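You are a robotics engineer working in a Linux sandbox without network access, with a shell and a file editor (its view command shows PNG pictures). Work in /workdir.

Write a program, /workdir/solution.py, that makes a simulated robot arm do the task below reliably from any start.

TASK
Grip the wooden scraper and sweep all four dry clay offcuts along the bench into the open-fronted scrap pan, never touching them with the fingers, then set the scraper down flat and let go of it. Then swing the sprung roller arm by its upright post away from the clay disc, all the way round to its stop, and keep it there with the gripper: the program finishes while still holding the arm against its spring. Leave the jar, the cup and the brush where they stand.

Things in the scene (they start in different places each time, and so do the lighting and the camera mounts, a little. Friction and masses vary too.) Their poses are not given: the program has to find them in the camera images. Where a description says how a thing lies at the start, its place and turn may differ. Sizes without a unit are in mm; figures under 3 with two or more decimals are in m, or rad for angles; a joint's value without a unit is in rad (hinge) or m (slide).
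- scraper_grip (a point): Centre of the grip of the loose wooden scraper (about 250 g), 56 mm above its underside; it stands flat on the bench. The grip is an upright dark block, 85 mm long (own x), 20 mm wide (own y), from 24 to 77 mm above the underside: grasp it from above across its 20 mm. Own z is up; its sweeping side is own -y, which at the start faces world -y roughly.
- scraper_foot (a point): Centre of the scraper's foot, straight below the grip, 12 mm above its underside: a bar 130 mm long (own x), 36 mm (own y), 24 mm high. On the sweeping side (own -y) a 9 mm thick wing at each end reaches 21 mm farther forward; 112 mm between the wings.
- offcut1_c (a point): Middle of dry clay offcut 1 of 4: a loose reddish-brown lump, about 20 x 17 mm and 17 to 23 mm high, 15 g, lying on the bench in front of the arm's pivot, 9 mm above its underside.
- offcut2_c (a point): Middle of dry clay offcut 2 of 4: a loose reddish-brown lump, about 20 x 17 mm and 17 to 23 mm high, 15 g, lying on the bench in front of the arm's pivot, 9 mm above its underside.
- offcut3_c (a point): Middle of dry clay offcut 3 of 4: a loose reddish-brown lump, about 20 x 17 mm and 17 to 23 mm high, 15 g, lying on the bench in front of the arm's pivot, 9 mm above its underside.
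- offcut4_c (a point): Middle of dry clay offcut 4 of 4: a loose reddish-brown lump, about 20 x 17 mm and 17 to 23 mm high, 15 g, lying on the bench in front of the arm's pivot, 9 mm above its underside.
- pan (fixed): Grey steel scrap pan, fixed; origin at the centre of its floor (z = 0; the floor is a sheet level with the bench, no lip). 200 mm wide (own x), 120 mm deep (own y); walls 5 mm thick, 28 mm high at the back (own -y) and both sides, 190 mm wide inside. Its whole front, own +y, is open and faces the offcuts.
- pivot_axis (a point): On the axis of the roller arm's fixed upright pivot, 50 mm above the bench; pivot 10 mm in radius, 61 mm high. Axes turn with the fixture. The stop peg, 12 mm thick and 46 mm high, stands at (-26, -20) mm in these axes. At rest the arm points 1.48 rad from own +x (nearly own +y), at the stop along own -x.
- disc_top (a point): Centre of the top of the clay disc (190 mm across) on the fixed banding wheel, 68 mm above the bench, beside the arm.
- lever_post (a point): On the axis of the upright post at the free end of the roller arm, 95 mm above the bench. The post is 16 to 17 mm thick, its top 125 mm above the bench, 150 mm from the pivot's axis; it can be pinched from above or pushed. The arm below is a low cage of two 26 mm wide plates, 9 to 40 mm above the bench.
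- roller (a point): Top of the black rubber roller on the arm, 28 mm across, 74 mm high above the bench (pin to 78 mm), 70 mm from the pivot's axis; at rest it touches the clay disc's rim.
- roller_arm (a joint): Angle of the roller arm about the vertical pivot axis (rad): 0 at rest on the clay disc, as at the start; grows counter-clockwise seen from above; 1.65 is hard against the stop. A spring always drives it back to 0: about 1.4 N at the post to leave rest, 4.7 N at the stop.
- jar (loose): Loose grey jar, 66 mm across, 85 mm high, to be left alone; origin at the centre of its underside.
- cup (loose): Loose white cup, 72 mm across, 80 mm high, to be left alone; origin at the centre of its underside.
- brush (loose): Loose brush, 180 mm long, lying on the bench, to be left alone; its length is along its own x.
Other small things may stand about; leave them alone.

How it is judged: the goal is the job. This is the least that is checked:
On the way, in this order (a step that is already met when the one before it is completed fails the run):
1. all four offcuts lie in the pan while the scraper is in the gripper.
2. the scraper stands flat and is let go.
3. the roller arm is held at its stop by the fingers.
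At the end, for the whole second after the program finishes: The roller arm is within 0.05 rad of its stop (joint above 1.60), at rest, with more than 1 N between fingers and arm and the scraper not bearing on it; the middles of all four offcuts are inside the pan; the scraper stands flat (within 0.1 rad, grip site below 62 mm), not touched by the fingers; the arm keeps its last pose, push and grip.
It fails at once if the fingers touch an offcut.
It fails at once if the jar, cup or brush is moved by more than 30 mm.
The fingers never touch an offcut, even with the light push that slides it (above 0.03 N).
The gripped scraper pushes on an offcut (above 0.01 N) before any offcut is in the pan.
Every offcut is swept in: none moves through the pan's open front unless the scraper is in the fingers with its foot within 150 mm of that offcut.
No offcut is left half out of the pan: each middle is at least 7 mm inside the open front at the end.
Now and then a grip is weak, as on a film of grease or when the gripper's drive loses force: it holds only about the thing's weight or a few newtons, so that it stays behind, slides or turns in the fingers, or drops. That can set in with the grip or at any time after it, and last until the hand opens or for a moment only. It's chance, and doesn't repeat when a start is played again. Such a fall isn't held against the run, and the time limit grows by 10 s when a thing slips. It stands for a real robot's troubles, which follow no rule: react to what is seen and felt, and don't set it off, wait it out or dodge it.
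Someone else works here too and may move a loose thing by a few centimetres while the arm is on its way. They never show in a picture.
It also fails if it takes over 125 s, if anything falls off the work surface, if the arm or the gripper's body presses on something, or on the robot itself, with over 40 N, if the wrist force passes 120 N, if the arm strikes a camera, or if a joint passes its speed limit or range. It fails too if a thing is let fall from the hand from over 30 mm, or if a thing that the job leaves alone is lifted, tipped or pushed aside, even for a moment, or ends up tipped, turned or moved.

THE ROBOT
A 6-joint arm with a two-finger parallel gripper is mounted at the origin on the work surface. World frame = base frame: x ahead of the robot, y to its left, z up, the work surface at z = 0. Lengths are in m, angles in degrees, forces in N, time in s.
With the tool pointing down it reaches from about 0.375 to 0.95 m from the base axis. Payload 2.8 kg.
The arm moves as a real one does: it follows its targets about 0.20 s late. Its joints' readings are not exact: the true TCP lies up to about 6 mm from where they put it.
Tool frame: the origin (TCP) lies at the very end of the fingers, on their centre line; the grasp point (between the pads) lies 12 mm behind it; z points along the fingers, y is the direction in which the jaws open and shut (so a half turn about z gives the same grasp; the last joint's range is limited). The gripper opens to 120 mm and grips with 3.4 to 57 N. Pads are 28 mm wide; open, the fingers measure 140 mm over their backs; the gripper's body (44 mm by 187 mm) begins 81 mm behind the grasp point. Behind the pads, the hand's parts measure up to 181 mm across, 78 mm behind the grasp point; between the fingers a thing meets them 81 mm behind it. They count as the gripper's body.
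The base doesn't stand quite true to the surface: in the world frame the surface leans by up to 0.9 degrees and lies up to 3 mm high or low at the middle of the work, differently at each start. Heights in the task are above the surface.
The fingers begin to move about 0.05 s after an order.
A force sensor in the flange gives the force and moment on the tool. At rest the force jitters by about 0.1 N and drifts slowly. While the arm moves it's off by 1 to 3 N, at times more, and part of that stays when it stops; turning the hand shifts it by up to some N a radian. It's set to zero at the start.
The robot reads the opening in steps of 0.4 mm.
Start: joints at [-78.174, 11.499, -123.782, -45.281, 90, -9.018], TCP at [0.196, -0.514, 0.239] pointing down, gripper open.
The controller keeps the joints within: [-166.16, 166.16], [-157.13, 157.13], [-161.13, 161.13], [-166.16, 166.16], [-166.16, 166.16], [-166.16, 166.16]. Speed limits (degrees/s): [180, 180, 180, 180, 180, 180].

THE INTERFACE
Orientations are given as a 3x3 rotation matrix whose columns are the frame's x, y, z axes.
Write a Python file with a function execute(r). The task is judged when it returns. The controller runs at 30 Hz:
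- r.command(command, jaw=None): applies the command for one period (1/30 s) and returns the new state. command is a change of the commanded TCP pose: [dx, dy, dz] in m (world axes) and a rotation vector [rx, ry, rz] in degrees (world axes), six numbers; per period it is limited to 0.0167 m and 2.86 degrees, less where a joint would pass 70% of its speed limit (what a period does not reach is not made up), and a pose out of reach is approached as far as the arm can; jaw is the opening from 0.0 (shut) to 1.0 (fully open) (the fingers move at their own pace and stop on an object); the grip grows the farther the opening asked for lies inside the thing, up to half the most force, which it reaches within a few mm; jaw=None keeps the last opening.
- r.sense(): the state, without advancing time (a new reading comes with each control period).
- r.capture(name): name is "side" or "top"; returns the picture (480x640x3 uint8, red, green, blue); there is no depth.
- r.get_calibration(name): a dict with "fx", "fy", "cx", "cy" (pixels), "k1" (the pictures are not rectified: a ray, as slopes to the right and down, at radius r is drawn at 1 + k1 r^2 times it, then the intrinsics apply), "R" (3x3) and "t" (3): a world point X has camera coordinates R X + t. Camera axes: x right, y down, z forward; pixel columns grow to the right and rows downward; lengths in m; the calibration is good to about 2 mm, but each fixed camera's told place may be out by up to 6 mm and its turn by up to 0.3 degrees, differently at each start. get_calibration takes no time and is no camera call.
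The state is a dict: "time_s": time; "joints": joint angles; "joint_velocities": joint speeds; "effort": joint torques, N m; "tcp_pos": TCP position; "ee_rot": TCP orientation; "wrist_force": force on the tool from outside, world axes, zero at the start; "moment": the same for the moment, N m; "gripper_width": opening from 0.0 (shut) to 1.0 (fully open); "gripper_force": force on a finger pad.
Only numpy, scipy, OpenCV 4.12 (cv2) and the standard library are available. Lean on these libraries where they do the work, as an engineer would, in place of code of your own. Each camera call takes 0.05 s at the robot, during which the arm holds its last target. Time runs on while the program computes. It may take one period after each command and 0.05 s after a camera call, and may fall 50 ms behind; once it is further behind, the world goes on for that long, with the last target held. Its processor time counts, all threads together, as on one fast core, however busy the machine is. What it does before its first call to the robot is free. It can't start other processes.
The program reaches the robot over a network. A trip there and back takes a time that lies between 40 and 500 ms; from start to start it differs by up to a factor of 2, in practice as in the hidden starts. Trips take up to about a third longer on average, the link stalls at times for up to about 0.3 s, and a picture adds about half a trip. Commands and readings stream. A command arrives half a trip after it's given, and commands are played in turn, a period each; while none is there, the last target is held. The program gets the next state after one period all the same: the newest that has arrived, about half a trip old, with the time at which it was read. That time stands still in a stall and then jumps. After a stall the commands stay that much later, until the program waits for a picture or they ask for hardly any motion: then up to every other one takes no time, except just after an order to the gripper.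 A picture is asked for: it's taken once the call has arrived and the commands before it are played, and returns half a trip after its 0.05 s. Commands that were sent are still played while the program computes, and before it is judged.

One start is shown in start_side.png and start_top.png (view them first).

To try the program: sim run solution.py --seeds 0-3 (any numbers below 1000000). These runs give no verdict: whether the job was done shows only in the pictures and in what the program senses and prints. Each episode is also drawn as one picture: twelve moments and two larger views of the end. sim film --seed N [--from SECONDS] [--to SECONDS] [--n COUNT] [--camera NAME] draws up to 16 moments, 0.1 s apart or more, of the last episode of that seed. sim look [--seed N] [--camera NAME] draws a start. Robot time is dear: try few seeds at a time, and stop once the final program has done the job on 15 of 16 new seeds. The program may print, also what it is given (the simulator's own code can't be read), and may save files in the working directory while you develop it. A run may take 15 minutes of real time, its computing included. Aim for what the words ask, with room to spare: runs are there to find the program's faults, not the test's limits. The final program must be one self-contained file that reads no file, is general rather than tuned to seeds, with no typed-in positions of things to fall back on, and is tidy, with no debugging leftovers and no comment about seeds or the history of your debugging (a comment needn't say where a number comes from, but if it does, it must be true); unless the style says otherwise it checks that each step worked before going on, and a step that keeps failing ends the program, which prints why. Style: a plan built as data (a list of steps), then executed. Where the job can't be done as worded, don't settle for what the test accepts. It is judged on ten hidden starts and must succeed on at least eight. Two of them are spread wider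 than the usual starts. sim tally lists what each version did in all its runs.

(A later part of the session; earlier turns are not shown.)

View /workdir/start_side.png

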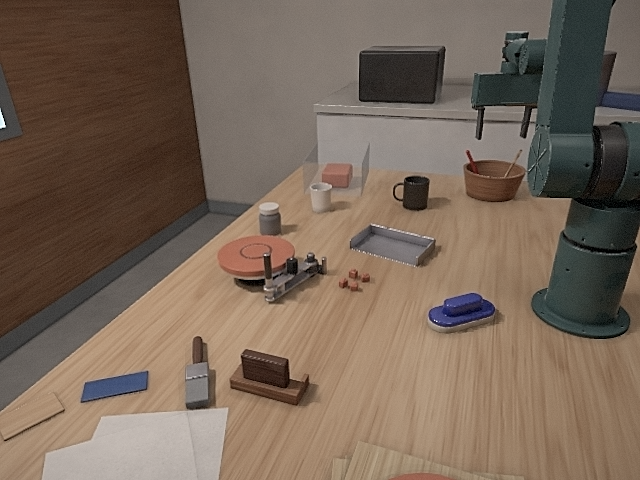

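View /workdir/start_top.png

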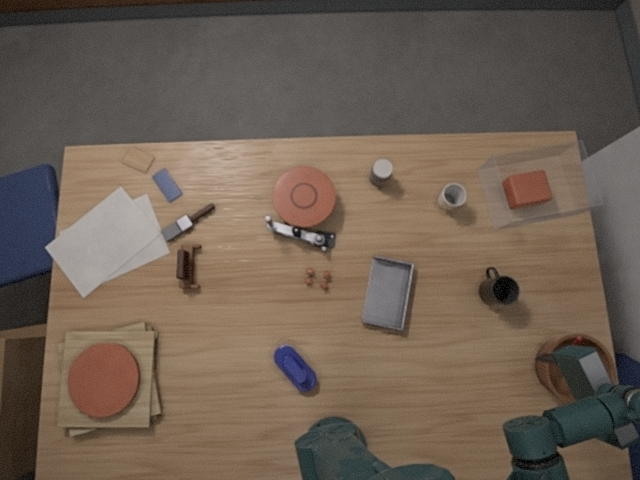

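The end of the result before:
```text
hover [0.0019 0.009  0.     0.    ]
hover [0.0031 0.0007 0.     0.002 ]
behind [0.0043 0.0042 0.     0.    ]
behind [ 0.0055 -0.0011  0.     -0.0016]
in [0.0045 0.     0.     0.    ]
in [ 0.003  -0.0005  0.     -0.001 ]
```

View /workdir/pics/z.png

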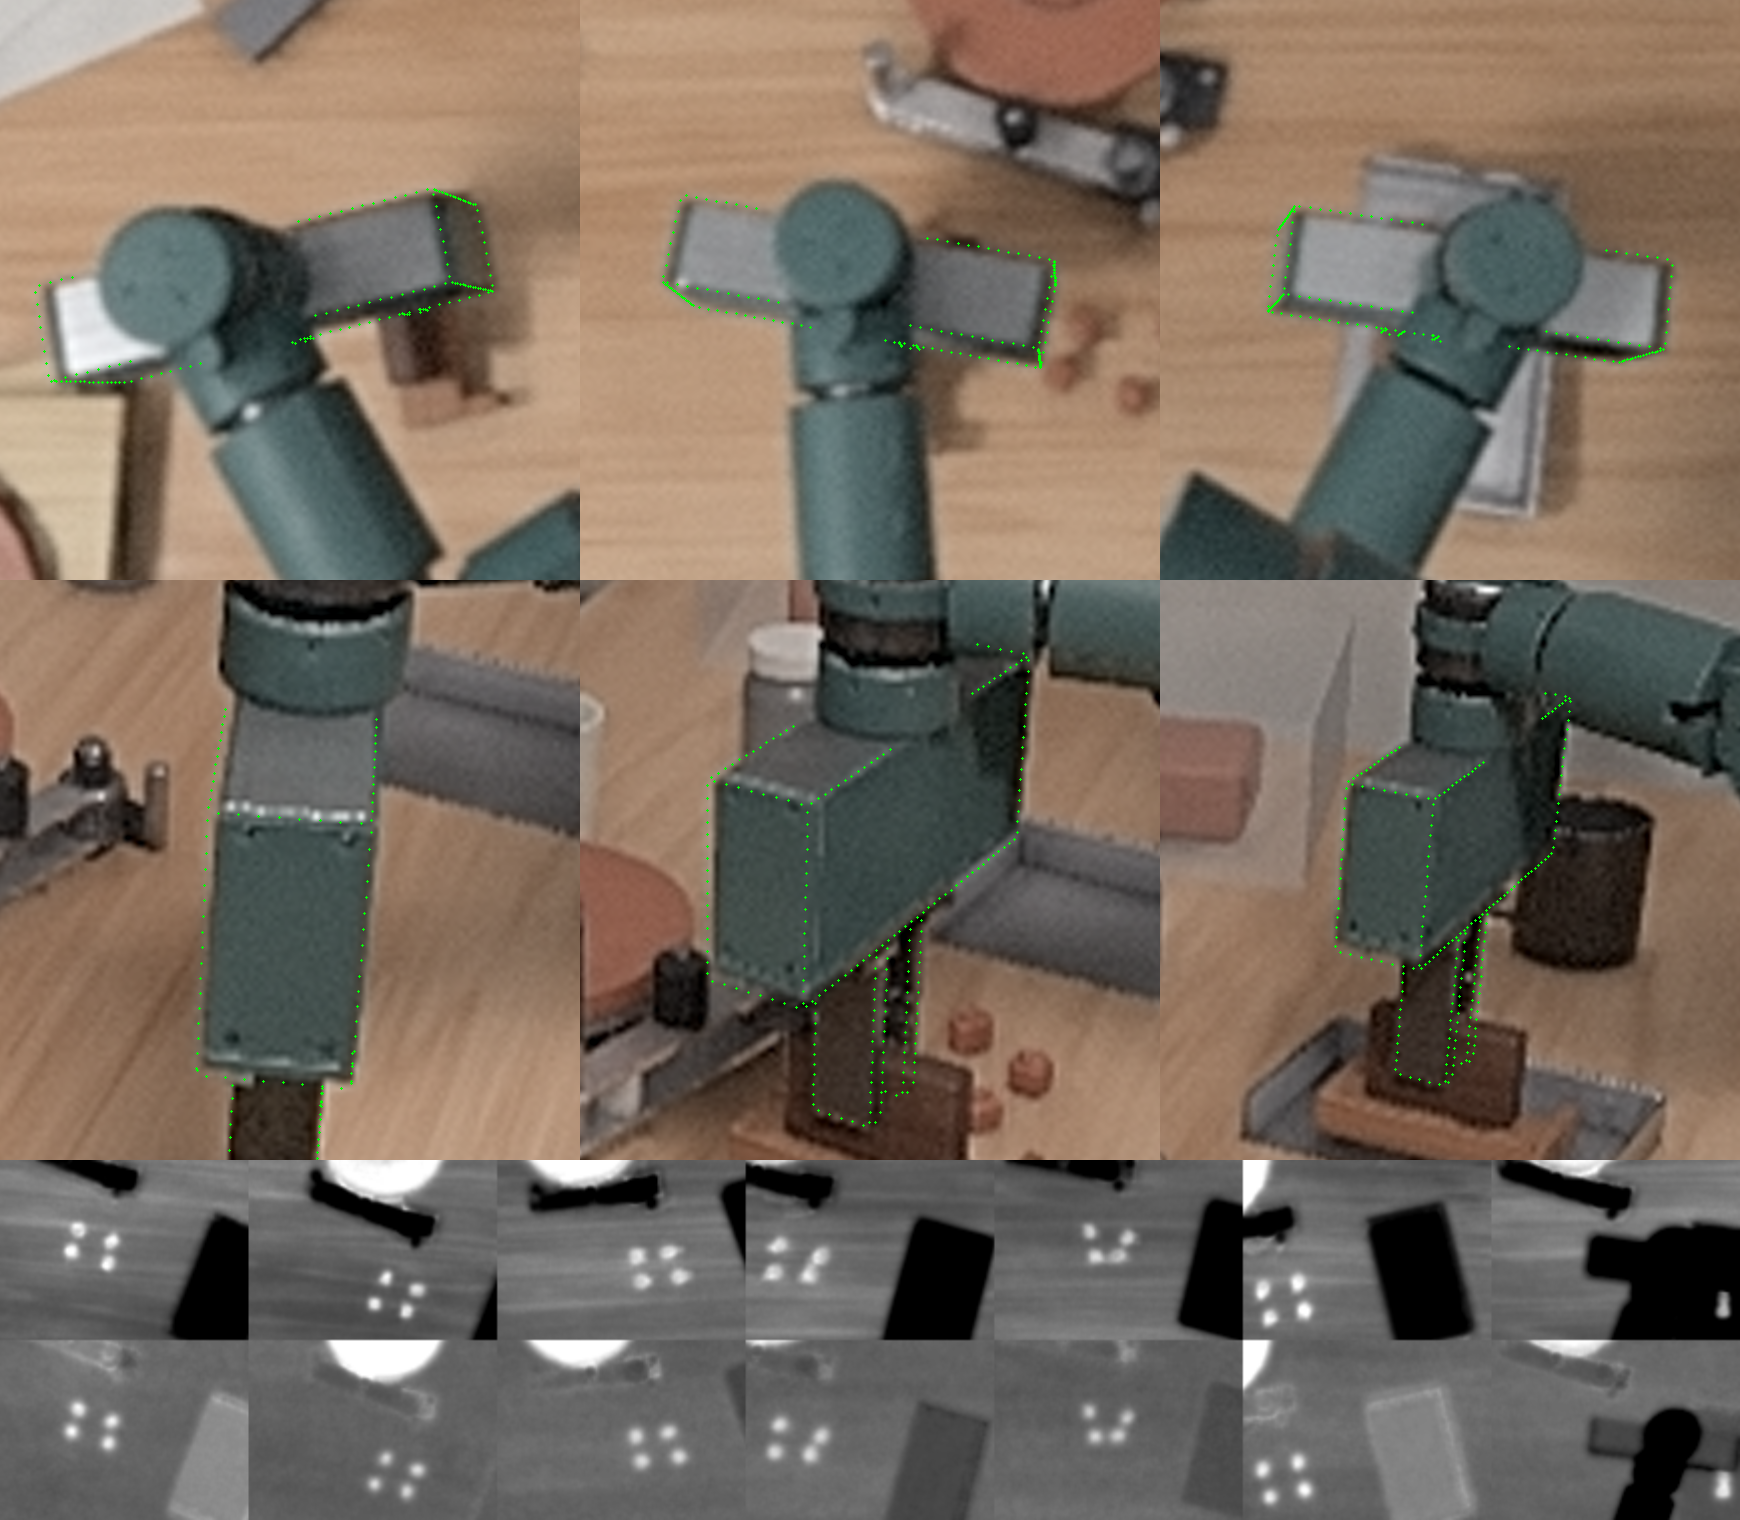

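```bash
cd /workdir; python3 - <<'E'
s=open('solution.py').read()
def rep(a,b):
    global s
    assert s.count(a)==1,a
    s=s.replace(a,b)
rep('''        sharp = cv2.transform''','''        self.clay = self.red - self.yellow.clip(-0.3) * bench[1] / bench[2]      # nil for wood, shade and steel
        sharp = cv2.transform''')
rep("(dark, red, yellow, grey)","(dark, red, yellow, grey, clay)")
a=s.index("def find_offcuts");b=s.index("def find_clutter")
s=s[:a]+'''def find_offcuts(top, pan, arm, others):
    """Middles of the small clay lumps in the pan and before it, the clearest first. Lumps that run
    into one of the others, each (solids, pose), are left out; lumps that touch are split by area."""
    step, height, single_area = 0.002, 0.012, 430e-6
    axes = span(0.18, step), np.arange(-PAN_FRONT, 0.38, step)
    points = place(pan, grid(*axes, [height])).reshape(len(axes[0]), len(axes[1]), 3)
    pixels = top.camera.project(points)
    clay = sample(top.clay, pixels)
    floor = in_pan(pan, points)
    clay[floor] -= np.median(clay[floor])
    clay = cv2.GaussianBlur(clay, (0, 0), 1.0)
    covered = hidden(points.reshape(-1, 3), top.camera.eye, others).reshape(clay.shape)
    covered |= (distance(points[..., :2], DISC, arm) < 0.025) | (distance(points[..., :2], FIXTURE, arm) < 0)
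    labels, _ = ndimage.label(~covered & (clay > 0.045) & (sample(top.red, pixels) > -0.1))
    near_covered = ndimage.binary_dilation(covered)
    lumps = []
    for label, window in enumerate(ndimage.find_objects(labels), 1):
        lump = labels[window] == label
        peak = clay[window][lump].max()
        lump &= clay[window] > peak / 2
        share = lump.sum() * step ** 2 / single_area
        if peak > 0.075 and 0.35 < share < 7 and not near_covered[window][lump].any():
            middles = cluster.vq.kmeans(points[window][lump][:, :2] * 1e3, max(1, round(share)), seed=0)[0]
            lumps += [(peak, middle / 1e3) for middle in middles]
    return np.reshape([middle for _, middle in sorted(lumps, key=lambda lump: -lump[0])], (-1, 2))


'''+s[b:]
rep("find_offcuts(top, self.pan, [(DISC, self.arm), (SCRAPER, scraper), self.hand.shape])","find_offcuts(top, self.pan, self.arm, [(SCRAPER, scraper), self.hand.shape])")
rep('''        if len(offcuts) != OFFCUT_COUNT:
            raise Failure(f"{len(offcuts)} offcuts show instead of {OFFCUT_COUNT}")
        self.offcuts = offcuts''','''        if len(offcuts) < OFFCUT_COUNT:
            raise Failure(f"only {len(offcuts)} offcuts show")
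        self.offcuts = offcuts[:OFFCUT_COUNT]''')
rep('''        self.sightings = []      # (point as the robot reads it, camera, pixel)
''','''        self.sightings = []      # (point as the robot reads it, camera, pixel)
        self.footings = []       # the same, for the bench straight below the point
''')
rep('''            for (point, pixels), shift in zip''','''            misses += [camera.project(self.to_bench(point) * [1, 1, 0]) - pixel for point, camera, pixel in self.footings]
            for (point, pixels), shift in zip''')
rep('''        for view, height, z in ((top, 0.16, 0.0), (side, 0.11, 0.016)):
            seen = fit([view], shape, pose, x=0.016, y=0.016, z=z, blockers=[(WRIST, pose)])
''','''        across_sight = "xy"[np.abs(own(pose, side.camera.eye[:2])).argmin()]
        for view, height, axes in ((top, 0.16, "xy"), (side, 0.11, across_sight + "z")):
            seen = fit([view], shape, pose, blockers=[(WRIST, pose)], **dict.fromkeys(axes, 0.02))
''')
rep('''    def see_offcuts(self''','''    def sight_gripped_scraper(self):
        """The gripped scraper, while it still stands, shows where on the bench the jaws' middle is."""
        side, = self.look("side")
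        pose = self.hand.pose
        guess = shifted(at_height(pose, 0), own(pose, self.scraper[:2])[0])
        seen = fit([side], SCRAPER, guess, x=0.008, y=0.012, blockers=[self.hand.shape])
        if seen.strength > 0.65 * self.scraper_strength:
            below = place(seen.pose, [[own(seen.pose, pose[:2])[0], 0, 0]])[0]
            self.frames.footings.append((self.hand.state["tcp_pos"], side.camera, side.camera.project(below)))
            self.scraper = seen.pose
            self.adjust_frames()

    def see_offcuts(self''')
rep('''        hand.close()
        self.in_hand''','''        hand.close()
        if hand.grips(GRIP_WIDTH) and not self.frames.footings:
            self.sight_gripped_scraper()
        self.in_hand''')
rep("CARRY_LIFT, SWEEP_LIFT = 0.011,","CARRY_LIFT, SWEEP_LIFT = 0.013,")
open('solution.py','w').write(s)
E
cat > dev/t3.py <<'E'
import sys;sys.path.insert(0,'/workdir')
from common import load
import pickle
src=open('/workdir/solution.py').read().replace("        if peak > 0.075","        if share>.15:print('(%.2f %.2f %s%s)'%(peak,share,(own(pan,points[window][lump][:,:2].mean(0))*1e3).round().astype(int),' C' if near_covered[window][lump].any() else ''),end=' ')\n        if peak > 0.075")
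exec(src)
from t2 import Fake
for i in range(16):
    J=Job(Fake(load(i)));print(i,end=' ')
    try:J.survey()
    except Failure as e:print(e)
    print()
log,pics,cal=pickle.load(open('data/e1.pkl','rb'))
f=Fake({'cal':cal,'s':pics['start'][2],'top':[pics['start'][0]],'side':[pics['start'][1]]});J=Job(f);J.survey();print()
VV=[]
for n in pics:
    if n=='start':continue
    f.d.update(s=pics[n][2],top=[pics[n][0]],side=[pics[n][1]]);top,side=J.look('top','side');h=J.hand
    pose=h.pose;print(n,pose.round(4));VV.append((top,side,pose,h.opening))
    if n=='hover':J.sight_hand(top,side);print(J.see_standing_scraper(side))
    if n=='closed':J.sight_gripped_scraper();J.in_hand=np.array([own(h.pose,J.scraper[:2])[0],-h.pose[3]]);print(J.in_hand,J.frames.adjust().round(1))
    if J.in_hand is not None:
        e=J.held(h.pose);s=fit([side],SCRAPER,e,x=.024,z=.012,tilt=.12,blockers=[h.shape]);print('  grip',(own(e,s.pose[[0,1,3]])*1e3).round(1),round(s.tilt,3),s.strength.round(2),J.scraper_strength,e[3].round(4));J.see_offcuts(top,e);print()
def sc(L,z0,z1,w=22):
    r=[[fit([v],hand_shape(o)[:2]+[Box(-w,w,-L,L,z0,z1)],p,x=.008,blockers=[(WRIST,p)],**{k:.008}).strength for v,k in((t,'y'),(s,'z'))] for t,s,p,o in VV[:1]+VV[4:5]+VV[-2:]];return np.mean(r,0).round(3)
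for L in(89,91,92,93.5,95):print('L',L,sc(L,95,181))
for z in(93,95,97,99):print('z0',z,sc(92,z,181))
for z in(179,181,183,185):print('z1',z,sc(92,96,z))
E
OMP_NUM_THREADS=1 OPENBLAS_NUM_THREADS=1 python3 dev/t3.py;OMP_NUM_THREADS=1 OPENBLAS_NUM_THREADS=1 python3 dev/t2.py | tail -3
```

View /workdir/pics/z.png

```text
0 (0.13 0.72 [-19 182]) (0.13 1.58 [  3 220]) (0.13 0.74 [ 23 161]) (0.07 0.23 [140 183] C) 
1 (0.14 1.85 [-162  266]) (0.16 0.70 [-20 235]) (0.17 0.74 [-13 176]) (0.16 0.76 [ 24 192]) (0.15 0.73 [ 28 234]) 
2 (0.17 0.79 [-48 176]) (0.17 0.71 [-46 229]) (0.15 0.65 [-14 230]) (0.15 0.67 [ -6 182]) 
3 (0.10 0.33 [-178  350]) (0.13 0.65 [-26 240]) (0.14 0.69 [-15 178]) (0.13 0.60 [  9 250]) (0.14 0.64 [ 19 191]) (0.06 0.48 [ 98 -31]) (0.06 0.67 [98 31]) 
4 (0.17 1.26 [-166  226]) (0.08 0.21 [-13 362] C) (0.17 1.66 [ 27 170]) (0.17 1.79 [ 35 222]) (0.07 0.22 [171 171] C) 
5 (0.05 0.16 [-87  63]) (0.08 3.55 [64 36]) (0.18 0.71 [-44 247]) (0.17 1.43 [-20 193]) (0.18 0.87 [ -8 252]) (0.07 0.82 [ 67 282] C) 
6 (0.08 4.31 [-44  33]) (0.15 1.02 [-58 223]) (0.16 2.53 [-25 192]) (0.06 0.39 [99 31]) (0.05 0.35 [ 99 -17]) (0.10 0.61 [107 196] C) 
7 (0.05 0.31 [-98 -33]) (0.05 0.43 [-98  25]) (0.16 0.74 [-32 194]) (0.15 0.76 [-33 237]) (0.16 0.78 [  9 237]) (0.15 0.80 [ 13 200]) (0.06 1.21 [99  5]) (0.08 0.75 [128 217] C) 
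8 (0.20 1.25 [-171  330]) (0.14 0.84 [-45 185]) (0.14 0.87 [-44 240]) (0.13 0.88 [ -5 181]) (0.14 0.81 [  3 232]) 
9 (0.13 0.51 [-19 225]) (0.13 0.65 [-10 176]) (0.13 0.61 [ 24 224]) (0.14 0.68 [ 26 173]) 
10 (0.14 0.81 [ -9 172]) (0.14 0.89 [  2 229]) (0.14 0.83 [ 31 175]) (0.14 0.87 [ 40 225]) 
11 (0.19 3.64 [-160  332]) (0.15 0.70 [  1 205]) (0.13 0.77 [  3 253]) (0.13 0.90 [ 42 197]) (0.14 0.93 [ 44 251]) (0.05 0.20 [101 -16]) (0.05 0.24 [102  13]) (0.07 0.29 [159 196] C) (0.05 0.17 [176 375] C) 
12 (0.14 0.90 [-36 248]) (0.14 1.99 [-10 192]) (0.15 0.86 [  6 253]) 
13 (0.13 0.69 [-36 211]) (0.13 1.41 [-13 176]) (0.12 0.65 [ -1 230]) only 3 offcuts show

14 (0.18 2.93 [-144  306]) (0.19 0.78 [ -6 183]) (0.17 0.69 [ -5 236]) (0.18 0.84 [ 37 183]) (0.17 0.86 [ 38 238]) (0.05 0.18 [162 375] C) 
15 (0.18 1.78 [-35 220]) (0.17 0.87 [  2 255]) (0.17 0.87 [  8 203]) (0.06 0.25 [ 88 313] C) (0.05 0.18 [ 90 345] C) (0.05 0.25 [ 90 368] C) 
(0.13 0.73 [-19 182]) (0.13 1.60 [  3 221]) (0.12 0.73 [ 23 161]) 
hover [0.3967 0.3409 0.2202 0.1121]
[0.39421456 0.3368592  0.21953293 0.        ]
down [0.3982 0.3434 0.2203 0.0561]
closed [0.3979 0.3435 0.2202 0.056 ]
[-0.00539261 -0.05457567] [-0.5 -0.9 -0.7  0.7 -0.5  0.5  0.1  0.2  0.5 -0.7 -0.1 -0.4 -0.6  0.5
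  0.7  0.4  0.7  1.1  1.6 -0.2  0.1  0.  -0.1  1.3 -0.5 -0.1  0.2 -0.6
 -0.   0.1 -0.  -0.1 -0.5  0.5 -0.2 -0.6]
  grip [0.  0.  1.2] -0.01 0.6 0.6186593 0.0
(0.12 0.80 [-16 182]) (0.13 1.61 [  6 220]) (0.12 0.78 [ 27 161]) 
lift [0.3981 0.343  0.2203 0.0667]
  grip [ 0.   0.  -0.2] -0.003 0.63 0.6186593 0.0121
(0.12 0.74 [-16 182]) (0.13 1.61 [  6 221]) (0.12 0.74 [ 27 161]) (0.06 0.17 [143 182] C) 
behind [ 0.4982  0.1206 -0.2     0.0682]
  grip [ 1.6 -0.  -1. ] -0.003 0.49 0.6186593 0.0136
(0.13 0.75 [-15 182]) (0.14 1.56 [  7 220]) (0.13 0.76 [ 27 161]) 
touch [ 0.5009  0.1206 -0.2     0.0524]
  grip [-0.4 -0.   2.2] -0.005 0.5 0.6186593 -0.0022
(0.13 0.74 [-15 182]) (0.14 1.57 [  7 220]) (0.13 0.81 [ 27 161]) 
up [ 0.4982  0.1207 -0.2001  0.0582]
  grip [0.2 0.  1.8] -0.005 0.48 0.6186593 0.0036
(0.13 0.70 [-15 182]) (0.13 1.58 [  7 220]) (0.12 0.79 [ 27 161]) 
in [ 0.4514 -0.1693 -0.17    0.0594]
  grip [-1.2 -0.   6. ] -0.021 0.55 0.6186593 0.0049

out [ 0.4663 -0.0843 -0.17    0.0589]
  grip [ 0.2 -0.   2. ] -0.008 0.51 0.6186593 0.0043
(0.17 1.39 [-18   2] C) (0.06 0.24 [143 181] C) 
L 89 [0.564 0.58 ]
L 91 [0.555 0.575]
L 92 [0.557 0.572]
L 93.5 [0.551 0.567]
L 95 [0.537 0.56 ]
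z0 93 [0.555 0.563]
z0 95 [0.557 0.572]
z0 97 [0.557 0.583]
z0 99 [0.558 0.588]
z1 179 [0.557 0.585]
z1 181 [0.557 0.578]
z1 183 [0.557 0.566]
z1 185 [0.555 0.555]
10 [0.91 0.05 0.28 0.13] 4 gap 0.024 lat [-14. -13.  26.  25.] h -0.18 slide [ 0.005 -0.077] route 1 0.033 0.056 0.0 r 0.476
11 [1.09 0.09 0.28 0.12] 4 gap 0.02 lat [-12. -32.  10.  -1.] h 0.3 slide [ 0.064 -0.249] route 3 0.044 0.056 0.0 r 0.314
12 [0.88 0.08 0.24 0.1 ] 4 gap 0.02 lat [ 24.  24.  -6. -18.] h 0.0 slide [ 0.012 -0.093] route 1 0.034 0.056 0.0 r 0.471
Traceback (most recent call last):
  File "/workdir/dev/t2.py", line 22, in <module>
    d=load(i);t=time.process_time();J=Job(Fake(d));J.survey();t1=time.process_time()
                                                   ~~~~~~~~^^
  File "/workdir/solution.py", line 905, in survey
    self.locate_loose_things(top, side)
    ~~~~~~~~~~~~~~~~~~~~~~~~^^^^^^^^^^^
  File "/workdir/solution.py", line 923, in locate_loose_things
    raise Failure(f"only {len(offcuts)} offcuts show")
solution.Failure: only 3 offcuts show
```

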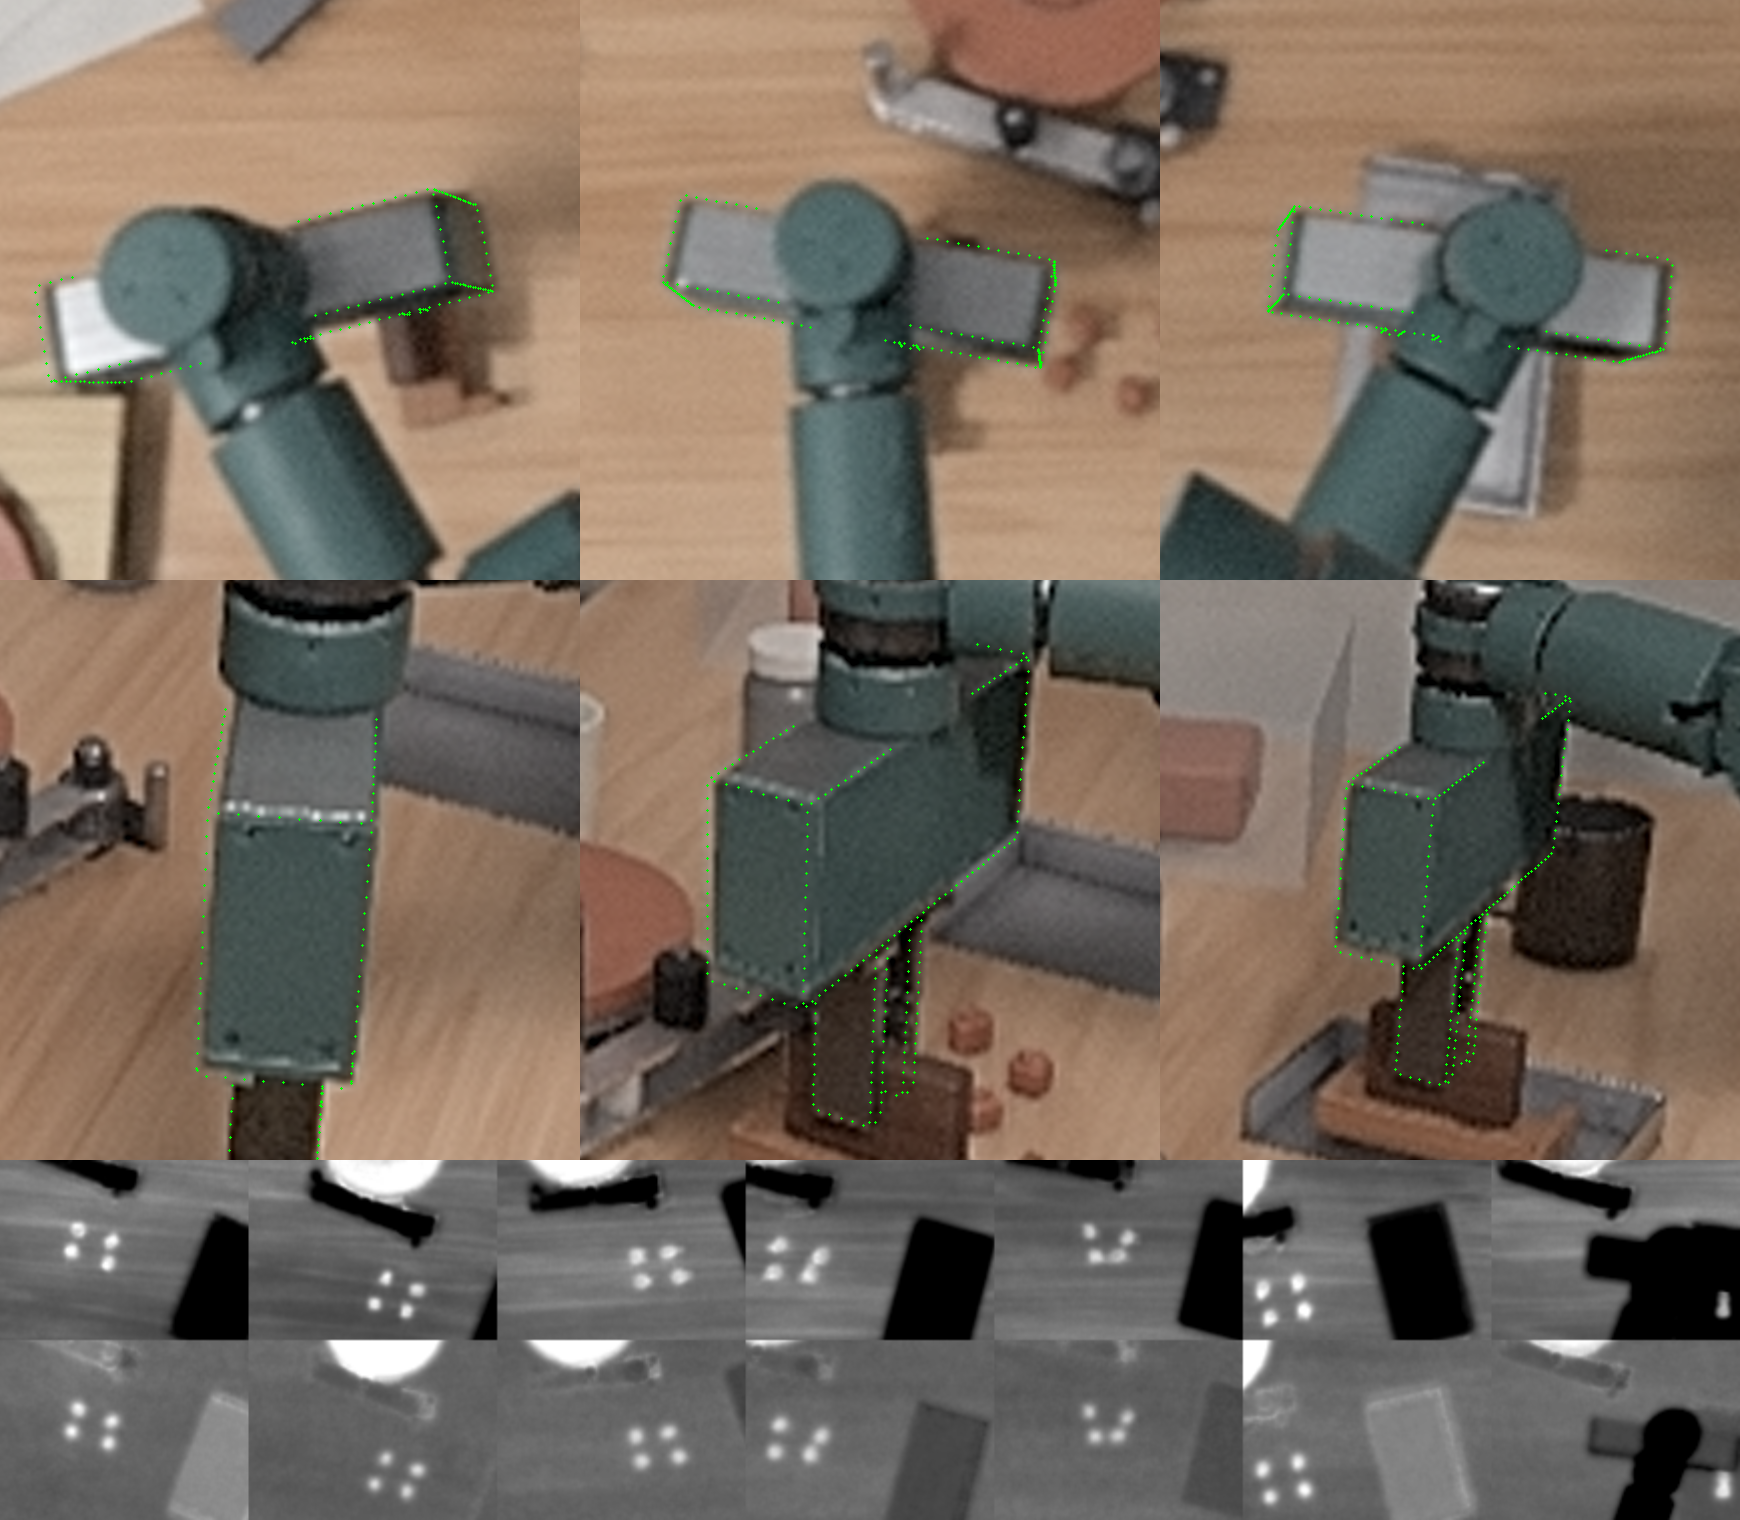

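```bash
cd /workdir; cat > dev/ed.py <<'E'
s=open('/workdir/solution.py').read()
def rep(a,b):
    global s
    assert s.count(a)==1,(s.count(a),a)
    s=s.replace(a,b)
def between(a,b,new):
    global s
    i=s.index(a);j=s.index(b,i);s=s[:i]+new+s[j:]
def save():open('/workdir/solution.py','w').write(s)
E
PYTHONPATH=dev python3 - <<'E'
from ed import *
rep("430e-6","340e-6")
rep('''    clay = sample(top.clay, pixels)
    floor = in_pan(pan, points)
    clay[floor] -= np.median(clay[floor])
    clay = cv2.GaussianBlur(clay, (0, 0), 1.0)
''','''    clay, red, steel = (sample(cue, pixels) for cue in (top.clay, top.red, ramp(top.grey, 0, 1)))
    clay = cv2.GaussianBlur(clay - steel * np.median(clay[in_pan(pan, points)]), (0, 0), 1.0)
''')
rep("(sample(top.red, pixels) > -0.1))","(red > -0.1))")
rep('''        if peak > 0.075 and 0.35 < share < 7 and not near_covered[window][lump].any():''','''        reddish = peak > 0.075 and red[window][lump].max() > 0.03
        if reddish and 0.35 < share < 7 and not near_covered[window][lump].any():''')
rep('''    """Fingers and body, from the fingertips up; the jaws open along y."""''','''    """Fingers and body as the cameras see them, from the fingertips up; the jaws open along y."""''')
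rep('''half + 10, 0, 95), Box(-14, 14, -half - 10, -half, 0, 95),
            Box(-22, 22, -93.5, 93.5, 95, 181)]''','''half + 10, 0, 98), Box(-14, 14, -half - 10, -half, 0, 98),
            Box(-22, 22, -91, 91, 98, 180)]''')
rep("36, 181, 275","36, 180, 275")
save()
E
sed -i 's/"        if peak > 0.075"/"        if reddish and"/; s/\\n        if peak > 0.075"/\\n        if reddish and"/; s/if share>.15:/if share>.15 and reddish:/; /^def sc(/,$d' dev/t3.py
export OMP_NUM_THREADS=1 OPENBLAS_NUM_THREADS=1; python3 dev/t3.py; python3 dev/t2.py | tail -3
```

View /workdir/pics/z.png

```text
0 (0.13 0.91 [-19 182]) (0.13 2.00 [  3 220]) (0.13 0.94 [ 23 161]) 
1 (0.16 0.88 [-20 235]) (0.17 0.94 [-13 176]) (0.16 0.96 [ 24 192]) (0.15 0.93 [ 28 234]) 
2 (0.17 1.00 [-48 176]) (0.17 0.89 [-46 229]) (0.15 0.82 [-14 230]) (0.15 0.85 [ -6 182]) 
3 (0.13 0.82 [-26 240]) (0.14 0.87 [-15 178]) (0.13 0.75 [  9 250]) (0.14 0.81 [ 19 191]) 
4 (0.08 0.27 [-13 362] C) (0.17 2.09 [ 27 170]) (0.17 2.26 [ 35 222]) 
5 (0.18 0.89 [-44 247]) (0.17 1.81 [-20 193]) (0.18 1.09 [ -8 252]) 
6 (0.15 1.29 [-58 223]) (0.16 3.20 [-25 192]) 
7 (0.16 0.94 [-32 194]) (0.15 0.96 [-33 237]) (0.16 0.99 [  9 237]) (0.15 1.01 [ 13 200]) 
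8 (0.14 1.06 [-45 185]) (0.14 1.09 [-44 240]) (0.13 1.12 [ -5 181]) (0.14 1.02 [  3 232]) 
9 (0.13 0.65 [-19 225]) (0.13 0.82 [-10 176]) (0.13 0.78 [ 24 224]) (0.14 0.86 [ 26 173]) 
10 (0.14 1.02 [ -9 172]) (0.14 1.13 [  2 229]) (0.14 1.05 [ 31 175]) (0.14 1.09 [ 40 225]) 
11 (0.15 0.88 [  1 205]) (0.13 0.98 [  3 253]) (0.13 1.14 [ 42 197]) (0.14 1.18 [ 44 251]) 
12 (0.14 1.14 [-36 248]) (0.14 2.52 [-10 192]) (0.15 1.08 [  6 253]) 
13 (0.13 0.87 [-36 211]) (0.13 1.80 [-13 176]) (0.12 0.82 [ -1 230]) 
14 (0.19 0.99 [ -6 183]) (0.17 0.87 [ -5 236]) (0.18 1.06 [ 37 183]) (0.17 1.08 [ 38 238]) 
15 (0.18 2.25 [-35 220]) (0.17 1.09 [  2 255]) (0.17 1.09 [  8 203]) 
(0.13 0.93 [-19 182]) (0.13 2.02 [  3 221]) (0.12 0.92 [ 23 161]) 
hover [0.3967 0.3409 0.2202 0.1121]
[0.39424522 0.33665774 0.21703293 0.        ]
down [0.3981 0.3435 0.2203 0.0538]
closed [0.3979 0.3437 0.2202 0.0537]
[-0.00518468 -0.05221211] [-0.5 -0.9 -0.7  0.6 -0.5  0.6  0.1  0.2  0.6 -0.7 -0.1 -0.3 -0.3  0.5
  0.7  0.4  0.8  0.5  1.5  0.  -0.  -0.2 -0.1  1.6 -0.5 -0.2  0.3 -0.6
  0.   0.  -0.  -0.  -0.6  0.4 -0.1 -0.6]
  grip [-0.2  0.   1.6] -0.008 0.6 0.6186593 0.0
(0.12 0.99 [-15 182]) (0.13 2.01 [  6 220]) (0.12 0.99 [ 27 161]) 
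lift [0.398  0.3431 0.2203 0.0644]
  grip [0. 0. 0.] -0.003 0.63 0.6186593 0.0121
(0.12 0.96 [-16 182]) (0.13 2.04 [  6 221]) (0.12 0.94 [ 27 161]) 
behind [ 0.4981  0.1208 -0.2     0.0659]
  grip [ 1.4 -0.  -1. ] -0.003 0.49 0.6186593 0.0137
(0.13 0.95 [-15 182]) (0.14 1.98 [  7 220]) (0.13 0.96 [ 27 161]) 
touch [ 0.5009  0.1208 -0.2     0.0501]
  grip [-0.6 -0.   2.4] -0.003 0.5 0.6186593 -0.0021
(0.13 0.94 [-15 182]) (0.14 2.01 [  7 220]) (0.13 1.02 [ 27 161]) 
up [ 0.4982  0.1209 -0.2001  0.0559]
  grip [0.2 0.  2. ] -0.005 0.48 0.6186593 0.0037
(0.13 0.88 [-15 182]) (0.13 1.99 [  6 220]) (0.12 1.00 [ 27 161]) 
in [ 0.4514 -0.1692 -0.17    0.0571]
  grip [-1.4 -0.   6.2] -0.021 0.55 0.6186593 0.0049

out [ 0.4662 -0.0842 -0.17    0.0566]
  grip [0. 0. 2.] -0.005 0.51 0.6186593 0.0044
(0.18 1.81 [-18   2] C) 
13 [0.62 0.03 0.19 0.08] 4 gap 0.02 lat [-17. -10.  21.  18.] h 0.06 slide [-0.001 -0.081] route 1 0.036 0.056 0.0 r 0.515
14 [0.59 0.03 0.21 0.09] 4 gap 0.02 lat [-112.  -70.  -56.  -98.] h 0.24 slide [-0.111 -0.913] route 3 0.008 0.056 0.0 r 0.468
15 [0.6  0.03 0.19 0.08] 4 gap 0.019 lat [-19. -21.  23.  17.] h 0.0 slide [ 0.003 -0.109] route 1 0.039 0.056 0.0 r 0.439
```

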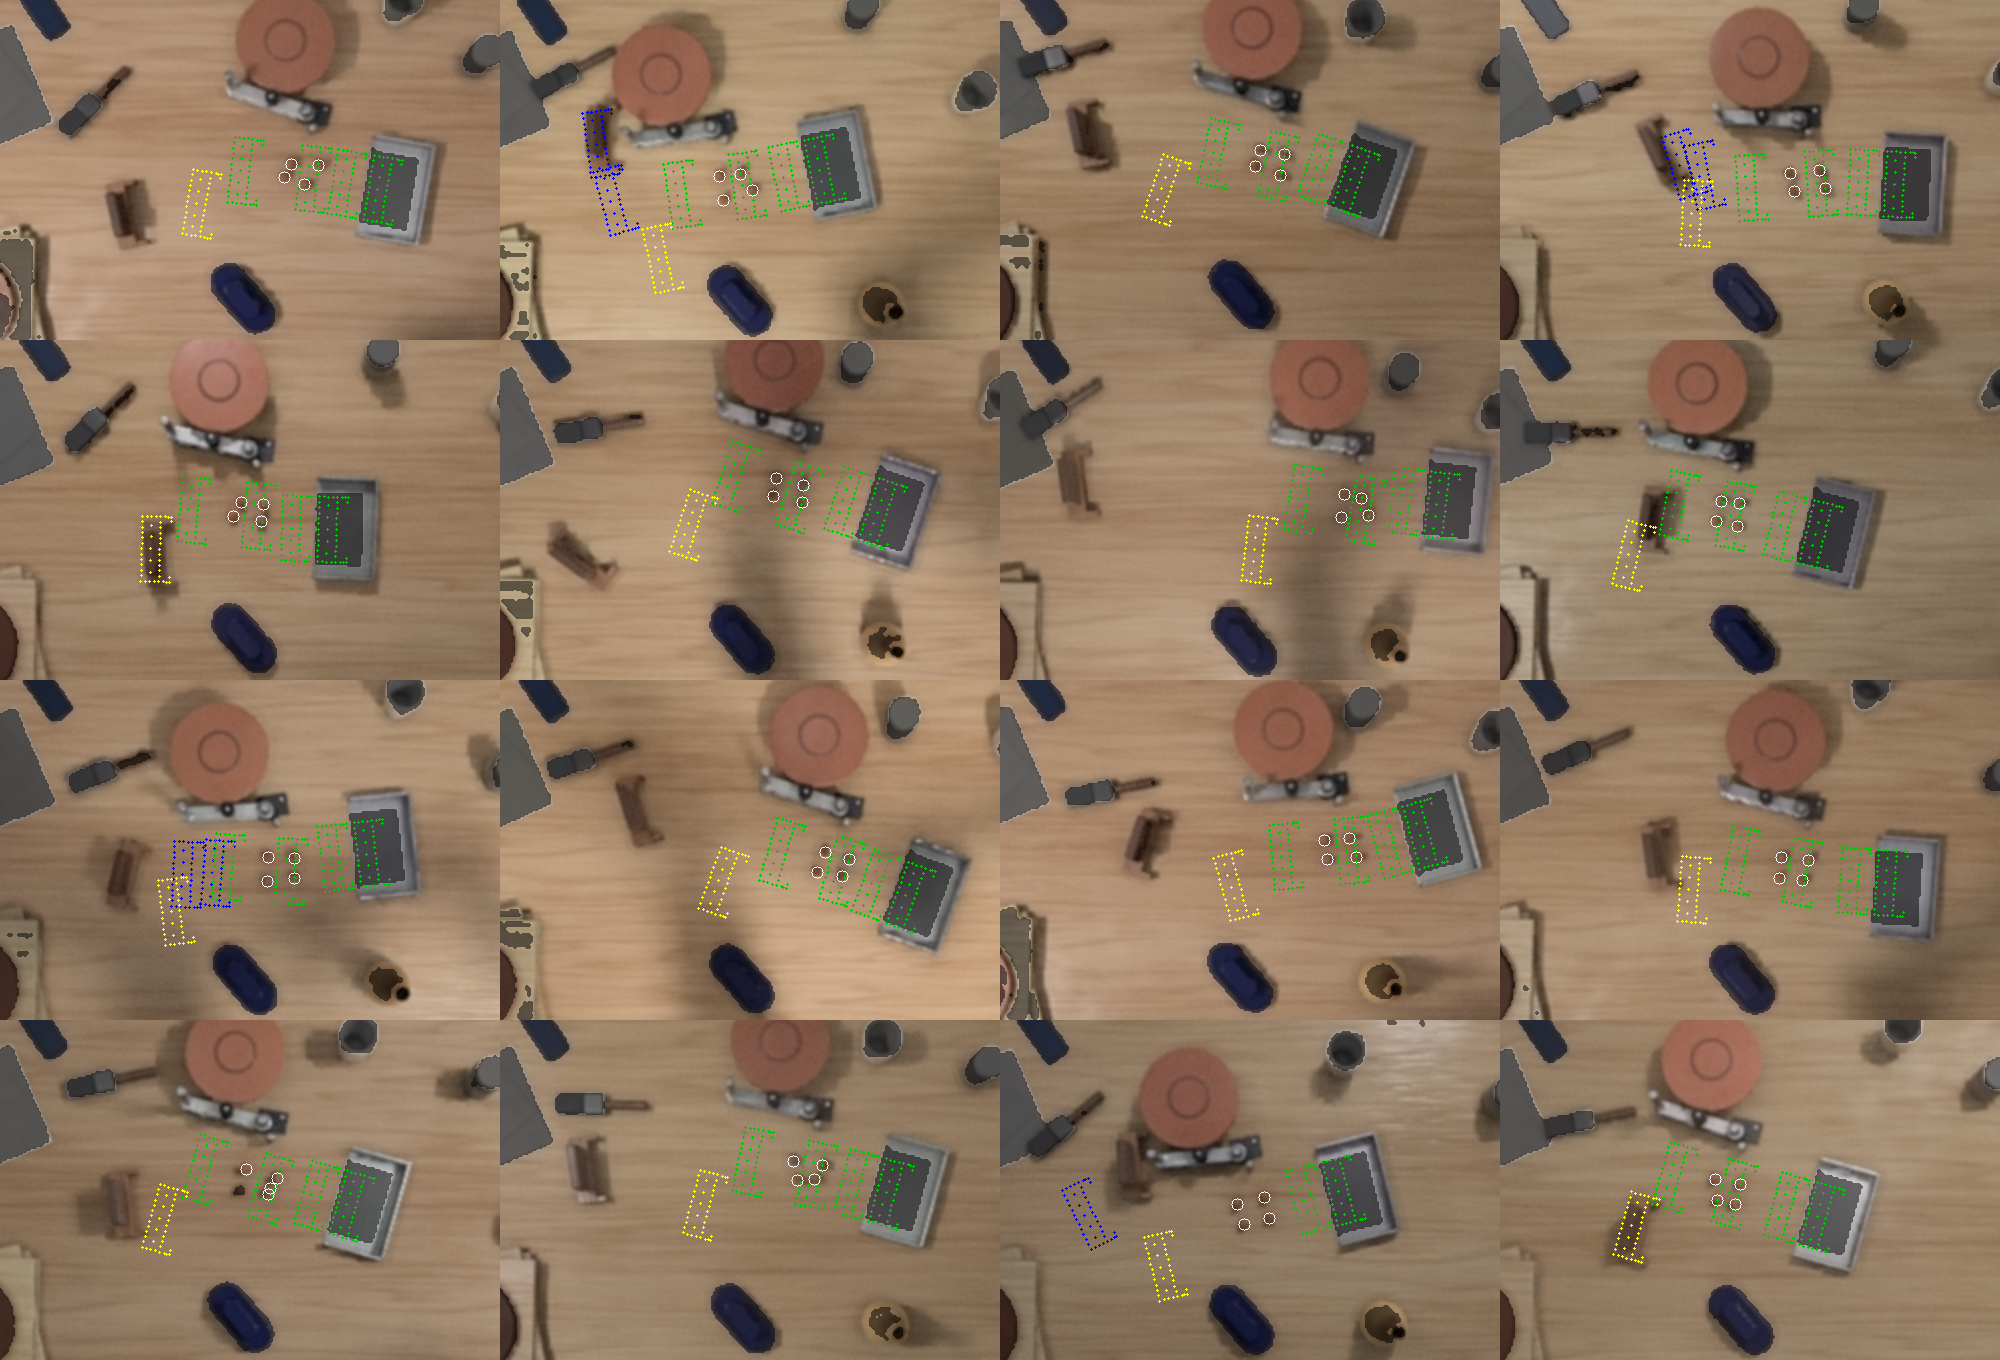

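```bash
cd /workdir; PYTHONPATH=dev python3 - <<'E'
from ed import *
between("    labels, _ = ndimage.label(~covered","def find_clutter",'''    cores = (clay > 0.045) & (clay > ndimage.maximum_filter(clay, 15) / 2) & (red > -0.1)
    labels, _ = ndimage.label(cores & ~covered)
    near_covered = ndimage.binary_dilation(covered)
    lumps = []
    for label, window in enumerate(ndimage.find_objects(labels), 1):
        lump = labels[window] == label
        peak, share = clay[window][lump].max(), lump.sum() * step ** 2 / single_area
        reddish = peak > 0.075 and red[window][lump].max() > 0.03
        if reddish and 0.35 < share < 7 and not near_covered[window][lump].any():
            lumps.append((peak, share, points[window][lump][:, :2]))
    scale = np.clip(sum(share for _, share, _ in lumps) / OFFCUT_COUNT, 0.85, 1.4)
    middles = [cluster.vq.kmeans(xy * 1e3, max(1, round(share / scale)), seed=0)[0] / 1e3
               for _, share, xy in sorted(lumps, key=lambda lump: -lump[0])]
    return np.vstack([np.empty((0, 2)), *middles])


''')
rep("(np.abs(top.yellow) > 0.11) | (top.dark > 0.8)","(np.abs(top.yellow) > 0.11) | (top.clay > 0.03) | (top.dark > 0.7)")
rep("np.c_[MAP[mask], np.zeros(mask.sum())]","np.c_[MAP[mask], np.full(mask.sum(), -0.001)]")
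rep('''    last = np.minimum(np.where(miss < fits, reach, -1).max(1) - FOOT_FRONT, at_mouth)
''','''    last = np.where(miss < fits, reach, -np.inf).max(1) - FOOT_FRONT
    last = np.where(np.isfinite(last), np.minimum(last, at_mouth), at_mouth)
''')
rep('''    # An offcut that the straight part does not reach is met on the way into the pan.
    miss = np.where(reach > last[:, None] + WING_TIPS,''','''    # An offcut beyond the reach of the straight part is met on the way into the pan.
    miss = np.where(reach > at_mouth[:, None] + WING_TIPS,''')
save()
E
cat > dev/wrap.py <<'E'

_execute = execute
def execute(r):
    import pickle, os, builtins, traceback
    rec = {'log': [], 'pics': [], 'cal': {n: r.get_calibration(n) for n in ('top', 'side')}}
    class P:
        def __getattr__(s, n): return getattr(r, n)
        def command(s, c, jaw=None):
            st = r.command(c, jaw); rec['log'].append((c, jaw, st)); return st
        def capture(s, n):
            p = r.capture(n); rec['pics'].append((n, len(rec['log']), p)); return p
    jobs = []
    init = Job.__init__
    def i2(s, *a): init(s, *a); jobs.append(s)
    Job.__init__ = i2
    global fit
    f0 = fit
    def f2(views, solids, pose, **k):
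        o = f0(views, solids, pose, **k)
        if 'tilt' in k: print('   grip', (own(pose, o.pose[[0, 1, 3]]) * 1e3).round(1), round(o.tilt, 3), 'str %.2f/%.2f' % (o.strength, jobs[0].scraper_strength), 'lift %.1f' % (pose[3] * 1e3), 'F', jobs[0].hand.force().round(1))
        elif k.get('blockers') and k['blockers'][0][0] is WRIST: print('   hand', ((o.pose - pose) * 1e3).round(1), round(o.strength, 2))
        return o
    fit = f2
    HOOK(globals(), jobs)
    try: _execute(P())
    except Exception: print(traceback.format_exc())
    J = jobs[0]
    V = [View(J.frames.cameras[n], P().capture(n)) for n in ('top', 'side')]
    h = J.hand
    a = f0(V[1:], ARM[:3] + ARM[4:], shifted(J.arm, dyaw=1.62), x=.004, y=.004, yaw=.1, blockers=[h.shape, (SCRAPER, J.scraper)])
    print('   seen angle %.3f str %.2f' % (a.pose[2] - J.arm[2], a.strength), 'bench %.1f' % (J.bench_height * 1e3), 'in_hand', J.in_hand, 'maxres', np.abs(J.frames.adjust()[18:]).max().round(1))
    rec.update(arm=J.arm, pan=J.pan)
    name = 'r%d' % (abs(J.arm[0]) * 1e6)
    pickle.dump(rec, open('/workdir/data/%s.pkl' % name, 'wb')); print('   saved', name)
E
cat > dev/mk.sh <<'E'
cd /workdir; (cat solution.py; if [ -n "$1" ]; then cat $1; else printf '\ndef HOOK(g,j):pass\n'; fi; cat dev/wrap.py) > dev/dbg.py
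E
export OMP_NUM_THREADS=1 OPENBLAS_NUM_THREADS=1; python3 dev/t2.py | cut -c1-170; sh dev/mk.sh; sim run dev/dbg.py --seeds 0-1
```

```text
0 [0.72 0.29 0.22 0.09] 4 gap 0.021 lat [ 24. -13.  -3.  28.] h 0.06 slide [-0.001 -0.068] route 1 0.056 0.056 0.0 r 0.472
1 [0.71 0.03 0.22 0.09] 4 gap 0.02 lat [-12.  23. -23.  25.] h -0.06 slide [ 0.005 -0.085] route 3 0.004 0.056 0.0 r 0.47
2 [0.66 0.04 0.19 0.09] 4 gap 0.019 lat [-17.  -9.  24.  26.] h 0.12 slide [ 0.014 -0.084] route 1 0.046 0.056 0.0 r 0.482
3 [0.63 0.03 0.2  0.09] 4 gap 0.023 lat [-10.  25.  23. -14.] h 0.12 slide [-0.003 -0.084] route 3 0.028 0.056 0.0 r 0.464
4 [0.97 0.05 0.3  0.14] 4 gap 0.024 lat [-9. -5. 25. 24.] h -0.06 slide [-0.018 -0.077] route 1 0.053 0.056 0.0 r 0.452
5 [1.06 0.05 0.31 0.1 ] 4 gap 0.019 lat [-14.  22.  24.  -8.] h 0.0 slide [ 0.021 -0.094] route 1 0.034 0.056 0.0 r 0.511
6 [0.76 0.03 0.21 0.09] 4 gap 0.019 lat [ 21.  -9. -24.  24.] h -0.06 slide [ 0.031 -0.076] route 1 0.036 0.056 0.0 r 0.507
7 [0.76 0.04 0.24 0.09] 4 gap 0.02 lat [-20.  24. -18.  26.] h 0.06 slide [-0.002 -0.101] route 1 0.037 0.056 0.0 r 0.442
8 [0.78 0.06 0.21 0.08] 4 gap 0.019 lat [-23. -15.  24.  26.] h -0.18 slide [ 0.031 -0.087] route 3 0.021 0.056 0.0 r 0.447
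9 [0.71 0.03 0.22 0.11] 4 gap 0.019 lat [ 26. -17. -10.  26.] h 0.06 slide [-0.006 -0.073] route 1 0.036 0.056 0.0 r 0.448
10 [0.77 0.05 0.32 0.11] 4 gap 0.024 lat [-14. -13.  26.  25.] h -0.18 slide [ 0.005 -0.077] route 1 0.033 0.056 0.0 r 0.476
11 [0.72 0.48 0.23 0.09] 4 gap 0.02 lat [-16.  21. -20.  26.] h -0.12 slide [ 0.002 -0.105] route 1 0.043 0.056 0.0 r 0.441
12 [0.66 0.03 0.22 0.09] 4 gap 0.02 lat [ 24.  24.  -6. -18.] h 0.0 slide [ 0.012 -0.093] route 1 0.034 0.056 0.0 r 0.471
13 [0.72 0.03 0.28 0.1 ] 4 gap 0.02 lat [-18.  -8.  16.  22.] h 0.0 slide [ 0.005 -0.082] route 1 0.028 0.056 0.0 r 0.515
14 [0.69 0.04 0.22 0.1 ] 4 gap 0.021 lat [-14.  29.  26. -17.] h -0.06 slide [-0.001 -0.091] route 3 0.008 0.056 0.0 r 0.448
15 [0.69 0.03 0.2  0.09] 4 gap 0.019 lat [-19. -21.  23.  17.] h 0.0 slide [ 0.003 -0.109] route 1 0.039 0.056 0.0 r 0.439
seed 0: ran (66.36 s, 2.87 s of it while the program computed)
  peaks (forces smoothed over 0.04 s; joint_speed as a share of its limit): {'wrist_N': 47.33, 'joint_speed': 0.24}
  printed:
      0.0 s  survey the bench
      1.9 s  go to the scraper
       hand [4.4 2.4 0.  0. ] 0.59
       hand [2.9 0.7 0.  1.8] 0.67
      9.0 s  grip the scraper
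       grip [ 0.4  0.  -1.8] 0.003 str 0.62/0.62 lift 13.1 F [-5.5 -3.1 -2.8]
     15.8 s  line up behind the offcuts
       grip [ 1.2  0.  -2.2] 0.003 str 0.49/0.62 lift 13.0 F [-5.1 -1.  -2.2]
     24.8 s  sweep
       grip [-2.  -0.   1.4] -0.019 str 0.53/0.62 lift 3.5 F [-4.3 -1.1 -2.7]
       grip [-0.6  0.   3.2] -0.016 str 0.54/0.62 lift 3.0 F [-4.4 -0.8 -2. ]
     32.5 s  withdraw
       grip [ 1.2 -0.  -2.8] 0.011 str 0.54/0.62 lift 13.1 F [-4.6 -1.3 -2.7]
     38.5 s  check the pan
      4 offcuts in the pan, 0 outside
     39.0 s  set the scraper down
     44.8 s  pinch the post
       hand [3.5 0.9 0.  0. ] 0.49
       hand [ 2.1 -0.7  0.  -0.6] 0.59
     52.6 s  swing the arm
     57.9 s  hold the arm at its stop
      the arm is at 1.670 rad, pressing its stop with 10.9 N
     63.9 s  done
       seen angle 1.662 str 0.56 bench -0.3 in_hand [ 5.15493756e-05 -5.03556425e-02] maxres 1.7
       saved r591097
seed 1: ran (96.89 s, 2.69 s of it while the program computed)
  peaks (forces smoothed over 0.04 s; joint_speed as a share of its limit): {'wrist_N': 60.14, 'joint_speed': 0.28}
  printed:
      0.0 s  survey the bench
      1.9 s  go to the scraper
       hand [-2.4 12.2  0.   0. ] 0.53
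       hand [1.  0.  0.  0.6] 0.6
      9.7 s  grip the scraper
       grip [ 0.2 -0.   0. ] 0.011 str 0.48/0.50 lift 13.0 F [ 1.1  3.5 -1.7]
     17.1 s  line up behind the offcuts
       grip [ 1. -0. -3.] 0.013 str 0.59/0.50 lift 13.0 F [ 1.4  4.4 -1.7]
     26.4 s  sweep
       grip [ 0.2 -0.   2.4] 0.003 str 0.52/0.50 lift 3.2 F [ 0.7  4.7 -1.4]
       grip [ 0.2  0.  -0.4] 0.024 str 0.55/0.50 lift 3.0 F [ 1.4  4.8 -1.2]
     34.3 s  withdraw
       grip [ 0.2  0.  -1.4] 0.023 str 0.57/0.50 lift 13.0 F [ 1.6  4.  -1.1]
     41.3 s  check the pan
      4 offcuts in the pan, 0 outside
     41.8 s  set the scraper down
     47.7 s  pinch the post
       hand [1.  1.6 0.  0. ] 0.48
       hand [1.4 0.2 0.  0.4] 0.57
     55.7 s  swing the arm
      failed: the hand met something in its way
     60.7 s  pinch the post
       hand [0.9 0.7 0.  0. ] 0.48
       hand [1.  0.1 0.  0.4] 0.57
     72.5 s  swing the arm
      failed: the hand met something in its way
     77.6 s  pinch the post
       hand [-0.3  0.4  0.   0. ] 0.48
       hand [0.6 0.1 0.  0.2] 0.57
     89.3 s  swing the arm
      failed: the hand met something in its way
    giving up: 'swing the arm' keeps failing
       seen angle 1.667 str 0.49 bench 2.4 in_hand [ 0.00125611 -0.04981891] maxres 1.5
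       saved r566847
seed 0 drawn, picture: /workdir/pics/film_19_0.png
seed 1 drawn, picture: /workdir/pics/film_19_1.png
2 run
```

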